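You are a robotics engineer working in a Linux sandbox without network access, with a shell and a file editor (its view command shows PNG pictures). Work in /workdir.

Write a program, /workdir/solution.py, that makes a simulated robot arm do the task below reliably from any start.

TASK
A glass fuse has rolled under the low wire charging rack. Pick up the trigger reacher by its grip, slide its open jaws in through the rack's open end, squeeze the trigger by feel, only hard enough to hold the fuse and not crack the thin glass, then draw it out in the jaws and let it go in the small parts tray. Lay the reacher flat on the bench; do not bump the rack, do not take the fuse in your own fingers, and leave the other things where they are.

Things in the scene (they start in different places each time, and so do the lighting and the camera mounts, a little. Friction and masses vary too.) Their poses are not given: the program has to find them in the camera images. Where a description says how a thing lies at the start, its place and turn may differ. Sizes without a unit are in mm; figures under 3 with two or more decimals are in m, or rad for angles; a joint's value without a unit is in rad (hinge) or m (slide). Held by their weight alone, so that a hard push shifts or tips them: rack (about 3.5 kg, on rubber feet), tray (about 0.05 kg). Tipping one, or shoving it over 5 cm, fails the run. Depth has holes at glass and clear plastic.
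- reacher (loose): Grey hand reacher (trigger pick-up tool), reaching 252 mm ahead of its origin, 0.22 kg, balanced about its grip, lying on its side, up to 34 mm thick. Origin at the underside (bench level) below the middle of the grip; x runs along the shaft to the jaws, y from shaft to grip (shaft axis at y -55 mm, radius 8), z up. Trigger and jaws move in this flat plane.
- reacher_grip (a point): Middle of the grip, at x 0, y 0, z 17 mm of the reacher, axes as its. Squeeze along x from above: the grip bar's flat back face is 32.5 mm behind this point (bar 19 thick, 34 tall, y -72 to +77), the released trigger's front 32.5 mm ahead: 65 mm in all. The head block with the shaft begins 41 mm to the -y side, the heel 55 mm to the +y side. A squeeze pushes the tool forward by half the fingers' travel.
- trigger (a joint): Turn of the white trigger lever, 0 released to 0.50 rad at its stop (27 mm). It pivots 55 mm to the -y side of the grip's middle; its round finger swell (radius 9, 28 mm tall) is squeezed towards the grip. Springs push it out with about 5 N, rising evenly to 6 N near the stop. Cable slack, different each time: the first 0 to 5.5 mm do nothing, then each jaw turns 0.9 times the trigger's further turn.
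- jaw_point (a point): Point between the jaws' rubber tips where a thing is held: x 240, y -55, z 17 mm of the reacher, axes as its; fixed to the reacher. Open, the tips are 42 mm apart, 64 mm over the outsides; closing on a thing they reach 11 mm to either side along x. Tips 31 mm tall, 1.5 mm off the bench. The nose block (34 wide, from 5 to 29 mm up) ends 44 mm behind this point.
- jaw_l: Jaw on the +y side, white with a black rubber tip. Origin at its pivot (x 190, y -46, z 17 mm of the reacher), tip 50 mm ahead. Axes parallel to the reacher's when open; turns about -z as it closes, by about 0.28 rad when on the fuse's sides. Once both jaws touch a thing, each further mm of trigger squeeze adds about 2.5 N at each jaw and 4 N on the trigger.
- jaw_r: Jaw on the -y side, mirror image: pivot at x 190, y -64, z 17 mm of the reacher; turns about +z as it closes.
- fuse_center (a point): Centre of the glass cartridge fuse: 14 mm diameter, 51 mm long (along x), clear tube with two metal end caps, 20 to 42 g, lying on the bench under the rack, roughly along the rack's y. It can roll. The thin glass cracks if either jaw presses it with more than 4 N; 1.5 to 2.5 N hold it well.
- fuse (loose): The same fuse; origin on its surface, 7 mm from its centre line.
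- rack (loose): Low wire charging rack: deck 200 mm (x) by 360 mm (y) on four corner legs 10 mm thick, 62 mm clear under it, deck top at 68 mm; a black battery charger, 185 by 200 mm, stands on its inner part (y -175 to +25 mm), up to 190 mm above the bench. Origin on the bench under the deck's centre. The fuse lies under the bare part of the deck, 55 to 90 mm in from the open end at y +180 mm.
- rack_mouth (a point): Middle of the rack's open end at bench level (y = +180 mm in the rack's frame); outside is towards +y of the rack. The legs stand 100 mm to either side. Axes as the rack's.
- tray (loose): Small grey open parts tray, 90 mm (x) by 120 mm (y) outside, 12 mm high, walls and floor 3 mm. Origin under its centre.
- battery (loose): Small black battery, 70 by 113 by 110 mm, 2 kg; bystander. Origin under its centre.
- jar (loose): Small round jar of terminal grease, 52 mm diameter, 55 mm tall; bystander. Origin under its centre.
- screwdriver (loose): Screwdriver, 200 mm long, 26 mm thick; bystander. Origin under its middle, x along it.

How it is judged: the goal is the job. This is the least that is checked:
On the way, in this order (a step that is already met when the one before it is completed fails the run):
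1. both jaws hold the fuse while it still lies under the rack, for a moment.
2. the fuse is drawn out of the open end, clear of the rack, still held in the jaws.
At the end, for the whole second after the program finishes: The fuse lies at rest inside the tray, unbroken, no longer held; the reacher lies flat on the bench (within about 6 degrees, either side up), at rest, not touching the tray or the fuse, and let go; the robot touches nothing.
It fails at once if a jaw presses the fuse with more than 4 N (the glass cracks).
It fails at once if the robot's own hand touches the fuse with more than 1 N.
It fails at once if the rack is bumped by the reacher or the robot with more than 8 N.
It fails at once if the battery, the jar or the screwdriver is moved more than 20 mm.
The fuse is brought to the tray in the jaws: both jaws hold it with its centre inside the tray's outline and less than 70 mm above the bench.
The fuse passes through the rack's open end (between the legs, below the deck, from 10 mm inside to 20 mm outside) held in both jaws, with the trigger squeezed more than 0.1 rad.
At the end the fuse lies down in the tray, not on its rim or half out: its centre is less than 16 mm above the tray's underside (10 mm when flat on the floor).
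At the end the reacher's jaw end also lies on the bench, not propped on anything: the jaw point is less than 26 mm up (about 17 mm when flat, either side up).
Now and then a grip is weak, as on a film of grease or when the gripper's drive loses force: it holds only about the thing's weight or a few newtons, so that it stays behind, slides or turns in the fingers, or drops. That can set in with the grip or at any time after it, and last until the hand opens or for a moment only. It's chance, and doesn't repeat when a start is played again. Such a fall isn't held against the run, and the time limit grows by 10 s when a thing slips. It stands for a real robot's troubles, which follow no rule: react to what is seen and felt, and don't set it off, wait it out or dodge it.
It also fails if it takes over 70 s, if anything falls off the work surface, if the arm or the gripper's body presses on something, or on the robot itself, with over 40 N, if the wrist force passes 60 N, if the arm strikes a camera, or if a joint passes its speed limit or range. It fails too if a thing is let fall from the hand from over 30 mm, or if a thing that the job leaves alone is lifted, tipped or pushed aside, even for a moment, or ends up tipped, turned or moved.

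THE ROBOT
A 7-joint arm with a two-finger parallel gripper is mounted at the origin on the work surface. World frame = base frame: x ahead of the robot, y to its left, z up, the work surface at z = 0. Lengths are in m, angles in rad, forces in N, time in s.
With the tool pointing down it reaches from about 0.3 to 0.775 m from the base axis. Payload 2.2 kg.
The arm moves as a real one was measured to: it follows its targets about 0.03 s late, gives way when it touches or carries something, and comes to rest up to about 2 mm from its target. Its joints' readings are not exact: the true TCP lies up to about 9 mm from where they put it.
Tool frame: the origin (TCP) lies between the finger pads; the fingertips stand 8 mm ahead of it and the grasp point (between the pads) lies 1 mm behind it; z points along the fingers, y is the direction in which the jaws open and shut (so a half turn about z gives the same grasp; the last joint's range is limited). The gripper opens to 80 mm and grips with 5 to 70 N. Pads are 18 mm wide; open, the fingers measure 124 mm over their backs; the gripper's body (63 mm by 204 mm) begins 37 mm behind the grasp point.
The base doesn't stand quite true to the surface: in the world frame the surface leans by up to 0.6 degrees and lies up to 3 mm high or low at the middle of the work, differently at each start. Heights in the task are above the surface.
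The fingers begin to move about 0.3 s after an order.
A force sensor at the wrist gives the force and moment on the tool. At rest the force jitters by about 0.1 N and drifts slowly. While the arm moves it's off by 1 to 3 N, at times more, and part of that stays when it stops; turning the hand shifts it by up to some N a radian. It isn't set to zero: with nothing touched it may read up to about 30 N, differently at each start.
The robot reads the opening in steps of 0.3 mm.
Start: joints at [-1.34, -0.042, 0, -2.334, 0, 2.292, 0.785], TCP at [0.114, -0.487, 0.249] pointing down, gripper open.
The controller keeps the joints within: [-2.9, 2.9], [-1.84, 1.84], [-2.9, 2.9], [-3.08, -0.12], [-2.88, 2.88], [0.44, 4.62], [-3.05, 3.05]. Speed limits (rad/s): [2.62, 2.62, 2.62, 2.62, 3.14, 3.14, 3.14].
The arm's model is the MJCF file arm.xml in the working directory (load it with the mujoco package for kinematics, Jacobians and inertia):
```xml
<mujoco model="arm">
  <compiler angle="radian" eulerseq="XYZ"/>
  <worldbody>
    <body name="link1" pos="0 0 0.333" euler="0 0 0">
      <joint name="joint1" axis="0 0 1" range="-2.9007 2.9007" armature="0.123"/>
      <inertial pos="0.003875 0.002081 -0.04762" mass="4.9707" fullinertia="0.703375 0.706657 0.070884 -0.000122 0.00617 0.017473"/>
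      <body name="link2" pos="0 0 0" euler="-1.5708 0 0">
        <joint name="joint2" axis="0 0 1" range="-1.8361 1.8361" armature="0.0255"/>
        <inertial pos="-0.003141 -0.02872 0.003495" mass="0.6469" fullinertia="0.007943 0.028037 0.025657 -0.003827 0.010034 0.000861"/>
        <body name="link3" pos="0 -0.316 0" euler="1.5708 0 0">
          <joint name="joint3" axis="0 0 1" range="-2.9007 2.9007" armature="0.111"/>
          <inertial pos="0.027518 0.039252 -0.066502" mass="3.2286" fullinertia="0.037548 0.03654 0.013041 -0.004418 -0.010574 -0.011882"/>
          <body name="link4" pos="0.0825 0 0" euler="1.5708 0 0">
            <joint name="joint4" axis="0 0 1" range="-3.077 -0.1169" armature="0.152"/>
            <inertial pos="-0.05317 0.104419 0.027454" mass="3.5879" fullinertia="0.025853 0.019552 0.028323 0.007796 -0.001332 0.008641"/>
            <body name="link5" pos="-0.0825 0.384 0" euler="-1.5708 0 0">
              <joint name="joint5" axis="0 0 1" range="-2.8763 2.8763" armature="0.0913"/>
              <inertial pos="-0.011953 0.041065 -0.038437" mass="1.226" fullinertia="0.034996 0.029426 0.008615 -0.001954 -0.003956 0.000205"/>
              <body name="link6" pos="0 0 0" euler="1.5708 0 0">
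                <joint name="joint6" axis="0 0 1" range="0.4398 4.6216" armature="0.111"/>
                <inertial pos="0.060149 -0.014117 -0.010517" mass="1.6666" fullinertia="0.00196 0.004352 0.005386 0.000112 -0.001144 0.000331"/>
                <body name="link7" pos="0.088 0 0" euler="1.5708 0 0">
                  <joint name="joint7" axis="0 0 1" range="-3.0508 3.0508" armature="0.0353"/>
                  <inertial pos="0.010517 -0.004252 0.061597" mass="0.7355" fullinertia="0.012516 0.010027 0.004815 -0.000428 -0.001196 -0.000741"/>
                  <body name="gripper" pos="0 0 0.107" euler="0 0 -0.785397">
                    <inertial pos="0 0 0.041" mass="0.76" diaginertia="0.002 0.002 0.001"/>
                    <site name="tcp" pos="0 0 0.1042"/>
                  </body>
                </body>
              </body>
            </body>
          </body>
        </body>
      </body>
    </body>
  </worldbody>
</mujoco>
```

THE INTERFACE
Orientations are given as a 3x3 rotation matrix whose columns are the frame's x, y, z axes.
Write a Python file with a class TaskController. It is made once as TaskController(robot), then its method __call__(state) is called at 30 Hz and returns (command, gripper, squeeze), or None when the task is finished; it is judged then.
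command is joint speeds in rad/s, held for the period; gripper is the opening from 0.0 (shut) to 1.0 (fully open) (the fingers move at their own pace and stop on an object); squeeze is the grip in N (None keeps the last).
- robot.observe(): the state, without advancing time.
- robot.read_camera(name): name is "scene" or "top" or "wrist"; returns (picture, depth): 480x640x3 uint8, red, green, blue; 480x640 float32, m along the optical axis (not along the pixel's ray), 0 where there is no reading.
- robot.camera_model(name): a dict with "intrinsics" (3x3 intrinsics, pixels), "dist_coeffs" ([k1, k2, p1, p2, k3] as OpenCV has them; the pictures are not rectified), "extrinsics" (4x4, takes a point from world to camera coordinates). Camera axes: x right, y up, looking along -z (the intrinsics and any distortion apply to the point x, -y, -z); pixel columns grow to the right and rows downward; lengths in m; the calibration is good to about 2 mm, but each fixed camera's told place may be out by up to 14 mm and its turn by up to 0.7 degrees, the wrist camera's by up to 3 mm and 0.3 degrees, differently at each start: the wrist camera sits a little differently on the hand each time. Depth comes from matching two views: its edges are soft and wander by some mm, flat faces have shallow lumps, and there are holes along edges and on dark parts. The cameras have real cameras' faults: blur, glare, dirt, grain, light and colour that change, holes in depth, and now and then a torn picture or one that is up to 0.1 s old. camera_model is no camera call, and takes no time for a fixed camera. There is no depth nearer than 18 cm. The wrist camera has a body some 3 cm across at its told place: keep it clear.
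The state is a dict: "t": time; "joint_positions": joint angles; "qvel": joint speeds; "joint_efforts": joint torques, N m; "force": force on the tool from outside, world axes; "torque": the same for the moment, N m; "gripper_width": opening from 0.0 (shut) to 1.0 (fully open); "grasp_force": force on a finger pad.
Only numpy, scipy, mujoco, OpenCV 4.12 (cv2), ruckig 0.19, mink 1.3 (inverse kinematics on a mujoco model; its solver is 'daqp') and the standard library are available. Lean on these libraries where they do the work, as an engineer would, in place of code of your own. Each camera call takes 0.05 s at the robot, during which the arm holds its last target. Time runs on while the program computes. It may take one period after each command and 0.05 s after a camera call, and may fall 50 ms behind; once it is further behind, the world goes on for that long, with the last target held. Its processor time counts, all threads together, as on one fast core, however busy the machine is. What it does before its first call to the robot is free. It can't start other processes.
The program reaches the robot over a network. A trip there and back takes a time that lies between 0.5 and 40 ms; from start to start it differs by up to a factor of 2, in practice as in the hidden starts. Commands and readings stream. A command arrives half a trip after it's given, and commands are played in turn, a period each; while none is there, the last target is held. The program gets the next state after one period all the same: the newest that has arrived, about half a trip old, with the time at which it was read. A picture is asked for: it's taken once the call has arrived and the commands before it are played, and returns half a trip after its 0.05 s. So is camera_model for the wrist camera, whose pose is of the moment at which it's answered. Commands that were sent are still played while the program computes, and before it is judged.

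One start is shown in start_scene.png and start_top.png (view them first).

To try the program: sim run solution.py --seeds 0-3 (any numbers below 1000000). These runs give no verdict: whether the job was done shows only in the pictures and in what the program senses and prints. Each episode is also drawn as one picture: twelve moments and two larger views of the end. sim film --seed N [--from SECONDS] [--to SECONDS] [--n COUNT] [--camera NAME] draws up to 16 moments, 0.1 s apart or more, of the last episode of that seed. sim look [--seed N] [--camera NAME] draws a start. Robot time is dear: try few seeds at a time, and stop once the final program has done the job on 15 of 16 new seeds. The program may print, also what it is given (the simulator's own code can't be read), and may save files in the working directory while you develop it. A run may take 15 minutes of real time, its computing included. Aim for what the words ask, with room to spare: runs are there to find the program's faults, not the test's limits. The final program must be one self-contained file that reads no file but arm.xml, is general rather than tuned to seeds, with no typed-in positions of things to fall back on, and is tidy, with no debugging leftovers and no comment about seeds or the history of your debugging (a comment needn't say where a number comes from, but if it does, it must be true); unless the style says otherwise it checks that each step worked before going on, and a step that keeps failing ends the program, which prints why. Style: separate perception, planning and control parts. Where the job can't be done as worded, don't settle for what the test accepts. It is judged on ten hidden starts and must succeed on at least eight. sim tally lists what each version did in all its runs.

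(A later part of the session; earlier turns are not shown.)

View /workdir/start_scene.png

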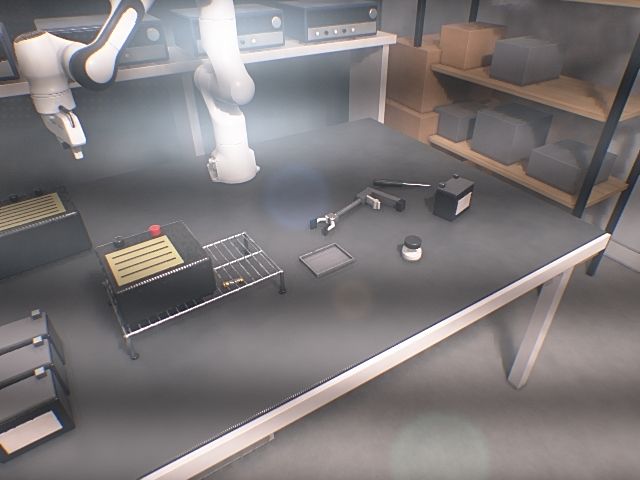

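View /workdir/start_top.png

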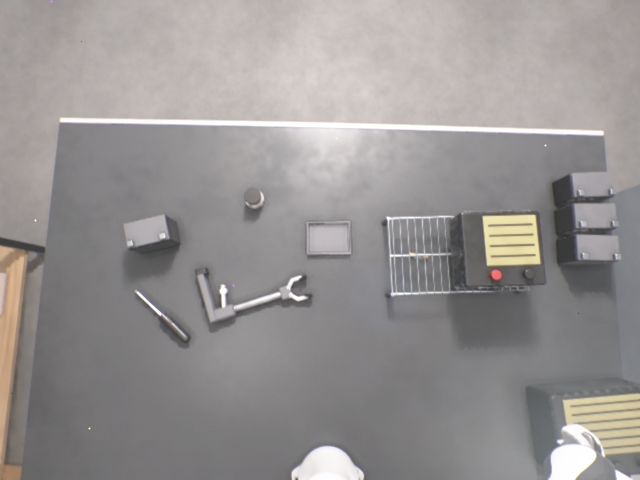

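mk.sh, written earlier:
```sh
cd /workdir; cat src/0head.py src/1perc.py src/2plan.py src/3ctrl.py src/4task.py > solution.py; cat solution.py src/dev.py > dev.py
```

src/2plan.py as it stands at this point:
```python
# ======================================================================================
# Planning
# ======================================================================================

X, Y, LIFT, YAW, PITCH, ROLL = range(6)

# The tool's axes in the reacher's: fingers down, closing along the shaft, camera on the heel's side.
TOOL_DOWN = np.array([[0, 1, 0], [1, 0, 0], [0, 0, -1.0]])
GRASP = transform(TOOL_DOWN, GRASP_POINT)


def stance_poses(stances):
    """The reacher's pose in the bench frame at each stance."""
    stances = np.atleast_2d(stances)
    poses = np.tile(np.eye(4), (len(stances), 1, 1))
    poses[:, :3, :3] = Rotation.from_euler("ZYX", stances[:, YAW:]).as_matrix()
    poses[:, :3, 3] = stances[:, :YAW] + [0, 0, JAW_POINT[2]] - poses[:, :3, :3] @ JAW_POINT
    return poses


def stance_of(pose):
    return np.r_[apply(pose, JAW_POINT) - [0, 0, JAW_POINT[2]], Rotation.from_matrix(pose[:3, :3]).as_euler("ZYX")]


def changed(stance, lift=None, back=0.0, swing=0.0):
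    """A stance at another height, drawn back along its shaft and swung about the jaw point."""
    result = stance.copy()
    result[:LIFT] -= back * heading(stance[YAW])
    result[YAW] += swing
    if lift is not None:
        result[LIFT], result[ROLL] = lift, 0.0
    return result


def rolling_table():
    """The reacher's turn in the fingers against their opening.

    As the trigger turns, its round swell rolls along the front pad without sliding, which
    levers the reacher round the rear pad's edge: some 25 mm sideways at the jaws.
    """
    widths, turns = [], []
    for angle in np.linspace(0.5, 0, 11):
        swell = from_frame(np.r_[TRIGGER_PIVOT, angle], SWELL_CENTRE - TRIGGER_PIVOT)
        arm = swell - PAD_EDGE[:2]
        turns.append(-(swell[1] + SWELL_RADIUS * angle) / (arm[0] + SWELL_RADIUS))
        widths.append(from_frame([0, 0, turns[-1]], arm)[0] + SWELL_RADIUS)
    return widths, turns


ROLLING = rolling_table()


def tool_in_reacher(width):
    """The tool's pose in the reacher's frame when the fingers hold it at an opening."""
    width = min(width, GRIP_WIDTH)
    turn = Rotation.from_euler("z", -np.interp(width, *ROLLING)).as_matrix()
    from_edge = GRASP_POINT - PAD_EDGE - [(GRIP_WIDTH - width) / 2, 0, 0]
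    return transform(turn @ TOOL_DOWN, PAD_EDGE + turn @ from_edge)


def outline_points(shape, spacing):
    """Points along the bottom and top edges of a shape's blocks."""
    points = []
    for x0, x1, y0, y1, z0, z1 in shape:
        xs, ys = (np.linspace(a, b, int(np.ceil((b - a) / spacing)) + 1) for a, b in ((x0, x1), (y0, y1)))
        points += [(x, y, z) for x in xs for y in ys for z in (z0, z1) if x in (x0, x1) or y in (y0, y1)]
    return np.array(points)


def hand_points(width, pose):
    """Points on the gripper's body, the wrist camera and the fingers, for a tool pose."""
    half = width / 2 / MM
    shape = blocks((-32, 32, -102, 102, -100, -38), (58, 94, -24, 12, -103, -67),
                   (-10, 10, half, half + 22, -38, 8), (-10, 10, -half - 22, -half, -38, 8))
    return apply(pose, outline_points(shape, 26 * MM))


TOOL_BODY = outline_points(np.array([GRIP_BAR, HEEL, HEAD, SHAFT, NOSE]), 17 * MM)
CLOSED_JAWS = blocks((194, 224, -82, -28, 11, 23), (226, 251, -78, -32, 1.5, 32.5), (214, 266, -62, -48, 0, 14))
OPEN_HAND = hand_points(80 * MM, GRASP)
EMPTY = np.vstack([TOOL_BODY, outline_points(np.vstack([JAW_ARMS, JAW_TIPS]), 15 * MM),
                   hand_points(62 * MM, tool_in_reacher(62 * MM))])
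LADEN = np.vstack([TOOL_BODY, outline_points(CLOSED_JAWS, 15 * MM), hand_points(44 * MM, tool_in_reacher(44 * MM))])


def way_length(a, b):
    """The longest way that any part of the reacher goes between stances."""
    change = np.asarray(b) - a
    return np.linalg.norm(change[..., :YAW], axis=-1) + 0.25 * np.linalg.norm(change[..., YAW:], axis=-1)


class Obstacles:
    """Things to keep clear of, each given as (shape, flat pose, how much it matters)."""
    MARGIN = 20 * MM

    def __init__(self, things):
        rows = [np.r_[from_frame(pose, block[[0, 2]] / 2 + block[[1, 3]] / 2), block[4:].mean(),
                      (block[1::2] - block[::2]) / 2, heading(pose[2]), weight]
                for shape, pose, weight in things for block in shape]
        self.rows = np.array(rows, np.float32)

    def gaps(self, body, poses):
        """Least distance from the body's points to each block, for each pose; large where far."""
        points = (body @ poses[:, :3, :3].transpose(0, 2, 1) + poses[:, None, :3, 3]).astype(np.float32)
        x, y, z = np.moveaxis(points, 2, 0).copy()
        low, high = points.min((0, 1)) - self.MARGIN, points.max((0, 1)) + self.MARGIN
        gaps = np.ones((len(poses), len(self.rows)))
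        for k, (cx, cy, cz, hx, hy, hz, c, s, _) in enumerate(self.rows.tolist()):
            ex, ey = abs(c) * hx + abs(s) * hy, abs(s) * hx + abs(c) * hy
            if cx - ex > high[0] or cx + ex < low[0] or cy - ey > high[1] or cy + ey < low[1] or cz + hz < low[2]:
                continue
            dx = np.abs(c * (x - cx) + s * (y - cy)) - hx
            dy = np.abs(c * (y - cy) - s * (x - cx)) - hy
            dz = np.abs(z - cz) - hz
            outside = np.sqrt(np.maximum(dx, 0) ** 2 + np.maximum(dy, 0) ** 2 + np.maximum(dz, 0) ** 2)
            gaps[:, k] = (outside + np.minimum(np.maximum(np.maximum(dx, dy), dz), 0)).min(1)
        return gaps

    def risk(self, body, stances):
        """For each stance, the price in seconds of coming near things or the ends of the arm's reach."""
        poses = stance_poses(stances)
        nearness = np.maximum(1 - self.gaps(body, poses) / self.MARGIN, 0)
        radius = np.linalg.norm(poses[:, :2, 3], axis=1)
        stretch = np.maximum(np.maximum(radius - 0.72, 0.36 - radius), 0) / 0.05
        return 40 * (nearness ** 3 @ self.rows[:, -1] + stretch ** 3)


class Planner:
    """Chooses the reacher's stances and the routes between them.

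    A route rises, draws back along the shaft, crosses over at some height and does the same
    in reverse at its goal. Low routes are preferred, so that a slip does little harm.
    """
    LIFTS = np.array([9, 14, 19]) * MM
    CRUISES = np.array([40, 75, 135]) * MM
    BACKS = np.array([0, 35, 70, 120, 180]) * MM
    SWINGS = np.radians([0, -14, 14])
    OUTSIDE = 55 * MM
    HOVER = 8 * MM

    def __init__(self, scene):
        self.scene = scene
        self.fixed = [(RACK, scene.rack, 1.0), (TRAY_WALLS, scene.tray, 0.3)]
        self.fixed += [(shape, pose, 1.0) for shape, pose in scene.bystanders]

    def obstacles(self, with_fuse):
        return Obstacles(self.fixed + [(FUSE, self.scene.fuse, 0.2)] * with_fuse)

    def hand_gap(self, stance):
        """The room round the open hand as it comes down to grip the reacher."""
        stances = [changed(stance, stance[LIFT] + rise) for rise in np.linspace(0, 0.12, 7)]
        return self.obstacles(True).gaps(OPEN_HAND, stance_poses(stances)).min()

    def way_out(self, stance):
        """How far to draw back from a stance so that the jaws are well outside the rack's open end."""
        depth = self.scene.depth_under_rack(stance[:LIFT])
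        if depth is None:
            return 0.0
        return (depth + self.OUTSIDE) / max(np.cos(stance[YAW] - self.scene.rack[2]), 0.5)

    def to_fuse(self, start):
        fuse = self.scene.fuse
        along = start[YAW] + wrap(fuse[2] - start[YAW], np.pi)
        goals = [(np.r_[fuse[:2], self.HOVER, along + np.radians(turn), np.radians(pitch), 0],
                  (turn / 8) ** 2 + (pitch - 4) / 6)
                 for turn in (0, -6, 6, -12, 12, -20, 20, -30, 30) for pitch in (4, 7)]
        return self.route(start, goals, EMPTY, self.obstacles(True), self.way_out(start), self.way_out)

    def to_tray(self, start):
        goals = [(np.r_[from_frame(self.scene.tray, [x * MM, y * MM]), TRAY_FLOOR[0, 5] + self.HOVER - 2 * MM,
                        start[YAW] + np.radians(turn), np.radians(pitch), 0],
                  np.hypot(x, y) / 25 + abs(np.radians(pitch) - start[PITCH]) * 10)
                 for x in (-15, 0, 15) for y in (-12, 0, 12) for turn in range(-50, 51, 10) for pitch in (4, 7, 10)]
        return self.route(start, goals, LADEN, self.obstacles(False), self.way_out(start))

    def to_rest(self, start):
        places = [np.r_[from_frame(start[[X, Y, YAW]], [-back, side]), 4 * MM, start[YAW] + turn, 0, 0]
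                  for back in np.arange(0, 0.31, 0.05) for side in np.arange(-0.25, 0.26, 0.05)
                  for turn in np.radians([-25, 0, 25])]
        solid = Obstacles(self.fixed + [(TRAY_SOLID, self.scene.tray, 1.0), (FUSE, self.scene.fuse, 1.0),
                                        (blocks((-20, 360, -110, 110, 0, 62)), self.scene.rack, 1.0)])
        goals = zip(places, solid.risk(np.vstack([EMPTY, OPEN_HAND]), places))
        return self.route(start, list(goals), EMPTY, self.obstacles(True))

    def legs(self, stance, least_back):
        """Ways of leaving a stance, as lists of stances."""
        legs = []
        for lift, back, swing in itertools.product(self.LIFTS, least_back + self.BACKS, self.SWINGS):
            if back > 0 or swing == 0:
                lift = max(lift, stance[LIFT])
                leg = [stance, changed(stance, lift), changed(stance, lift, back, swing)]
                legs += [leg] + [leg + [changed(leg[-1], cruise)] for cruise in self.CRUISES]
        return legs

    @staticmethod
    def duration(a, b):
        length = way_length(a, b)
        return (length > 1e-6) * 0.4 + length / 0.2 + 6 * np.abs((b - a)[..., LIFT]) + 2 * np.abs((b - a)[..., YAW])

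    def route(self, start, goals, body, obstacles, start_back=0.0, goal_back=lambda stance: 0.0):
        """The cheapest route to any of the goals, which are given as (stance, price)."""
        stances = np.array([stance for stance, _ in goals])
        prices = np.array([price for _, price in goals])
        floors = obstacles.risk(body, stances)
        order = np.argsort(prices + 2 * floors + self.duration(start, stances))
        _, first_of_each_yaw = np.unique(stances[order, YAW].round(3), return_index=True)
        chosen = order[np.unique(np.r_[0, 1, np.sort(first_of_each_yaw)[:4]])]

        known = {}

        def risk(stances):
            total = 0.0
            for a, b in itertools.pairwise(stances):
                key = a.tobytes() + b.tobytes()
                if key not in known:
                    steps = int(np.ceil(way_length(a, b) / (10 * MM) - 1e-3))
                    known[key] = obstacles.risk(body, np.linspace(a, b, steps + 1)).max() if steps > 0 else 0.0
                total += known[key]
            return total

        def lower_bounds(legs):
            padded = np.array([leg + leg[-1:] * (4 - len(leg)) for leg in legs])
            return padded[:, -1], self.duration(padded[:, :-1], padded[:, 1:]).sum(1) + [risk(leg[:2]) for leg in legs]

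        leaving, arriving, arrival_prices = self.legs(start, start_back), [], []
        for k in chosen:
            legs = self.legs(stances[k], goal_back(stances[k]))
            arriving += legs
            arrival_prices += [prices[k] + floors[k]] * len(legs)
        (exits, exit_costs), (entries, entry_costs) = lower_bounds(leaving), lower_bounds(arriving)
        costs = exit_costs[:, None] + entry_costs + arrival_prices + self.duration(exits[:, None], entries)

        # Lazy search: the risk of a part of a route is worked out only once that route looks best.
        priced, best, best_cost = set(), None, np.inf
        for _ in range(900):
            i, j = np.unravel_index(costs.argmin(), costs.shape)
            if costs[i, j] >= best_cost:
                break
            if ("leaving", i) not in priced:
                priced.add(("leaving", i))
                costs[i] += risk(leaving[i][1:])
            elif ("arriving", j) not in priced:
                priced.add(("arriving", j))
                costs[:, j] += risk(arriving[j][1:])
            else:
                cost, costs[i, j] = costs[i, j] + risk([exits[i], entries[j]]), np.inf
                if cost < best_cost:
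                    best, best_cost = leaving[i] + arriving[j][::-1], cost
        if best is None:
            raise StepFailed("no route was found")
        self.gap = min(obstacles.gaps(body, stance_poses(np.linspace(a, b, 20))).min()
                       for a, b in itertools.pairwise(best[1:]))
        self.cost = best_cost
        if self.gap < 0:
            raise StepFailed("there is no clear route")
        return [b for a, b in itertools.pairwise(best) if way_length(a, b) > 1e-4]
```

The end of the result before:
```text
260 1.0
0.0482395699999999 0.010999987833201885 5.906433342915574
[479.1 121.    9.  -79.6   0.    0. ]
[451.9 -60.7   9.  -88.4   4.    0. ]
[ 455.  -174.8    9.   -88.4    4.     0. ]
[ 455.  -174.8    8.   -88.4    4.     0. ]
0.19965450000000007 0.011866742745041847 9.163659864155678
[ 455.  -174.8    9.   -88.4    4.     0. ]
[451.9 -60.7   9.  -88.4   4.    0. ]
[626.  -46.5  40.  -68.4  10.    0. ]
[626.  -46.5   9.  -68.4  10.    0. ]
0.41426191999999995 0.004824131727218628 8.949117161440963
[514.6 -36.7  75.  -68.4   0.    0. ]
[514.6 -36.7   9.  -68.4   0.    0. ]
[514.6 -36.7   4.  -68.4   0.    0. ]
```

```bash
cd /workdir; sed -i 's/HOVER = 8 \* MM/HOVER = LIFTS[0]/; s/TRAY_FLOOR\[0, 5\] + self.HOVER - 2 \* MM,/self.HOVER,/; s/\[-back, side\]), 4 \* MM,/[-back, side]), self.HOVER,/' src/2plan.py; sh mk.sh; sim run dev.py --seeds 0
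```

```text
seed 0: ran (35.58 s, 1.62 s of it while the program computed)
  peaks (forces smoothed over 0.04 s; joint_speed as a share of its limit): {'wrist_N': 5.71, 'joint_speed': 0.66}
  printed:
       hand gap 27.6 [479.7 120.9   0.  -80.    0.    0. ]
      9.3 s: holding the reacher
       route gap 11.0 cpu 0.04 [476, 120, 9, -81, 0] [455, -59, 9, -90, 4] [455, -174, 9, -90, 4]
     14.7 s: touch -2.7
     18.6 s: holding the fuse with 8.8 N on the trigger
       route gap 12.2 cpu 0.19 [455, -174, 9, -90, 4] [455, -59, 9, -90, 4] [626, -48, 40, -70, 10] [626, -48, 9, -70, 10]
     23.8 s: touch 5.7
     25.1 s: let the fuse go in the tray
       route gap 12.1 cpu 0.16 [626, -48, 40, -70, 10] [515, -36, 40, -70, 0] [515, -36, 9, -70, 0]
     31.4 s: laid the reacher down
     33.8 s: done: the fuse lies in the tray and the reacher on the bench
       fits: rack 449 -120 -97 (0.44); fuse 454 -180 90 (0.64); rack 449 -114 -96 (0.40); tray 627 -48 86 (0.61); tray 626 -48 85 (0.75); fuse 455 -174 90 (0.64); reacher 492 369 -80 (0.70); reacher 492 367 -80 (0.82); tray 626 -48 86 (0.72); fuse 623 -46 109 (0.82); reacher 483 209 -69 (0.77)
       trk: 10s r-0.5 y-0.1 m0.89; 12s r-0.5 y0.0 m0.74; 13s r-0.5 y0.1 m0.74; 19s r1.0 y0.0 m0.90; 21s r1.1 y-0.1 m0.80; 22s r1.2 y0.2 m0.78; 23s r0.5 y0.2 m0.78; 27s r0.0 y-0.2 m0.98; 29s r-0.1 y-0.3 m0.84; 29s r-0.1 y-0.4 m0.81
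       saved 5
seed 0 drawn, picture: /workdir/pics/film_7_0.png
1 run
```

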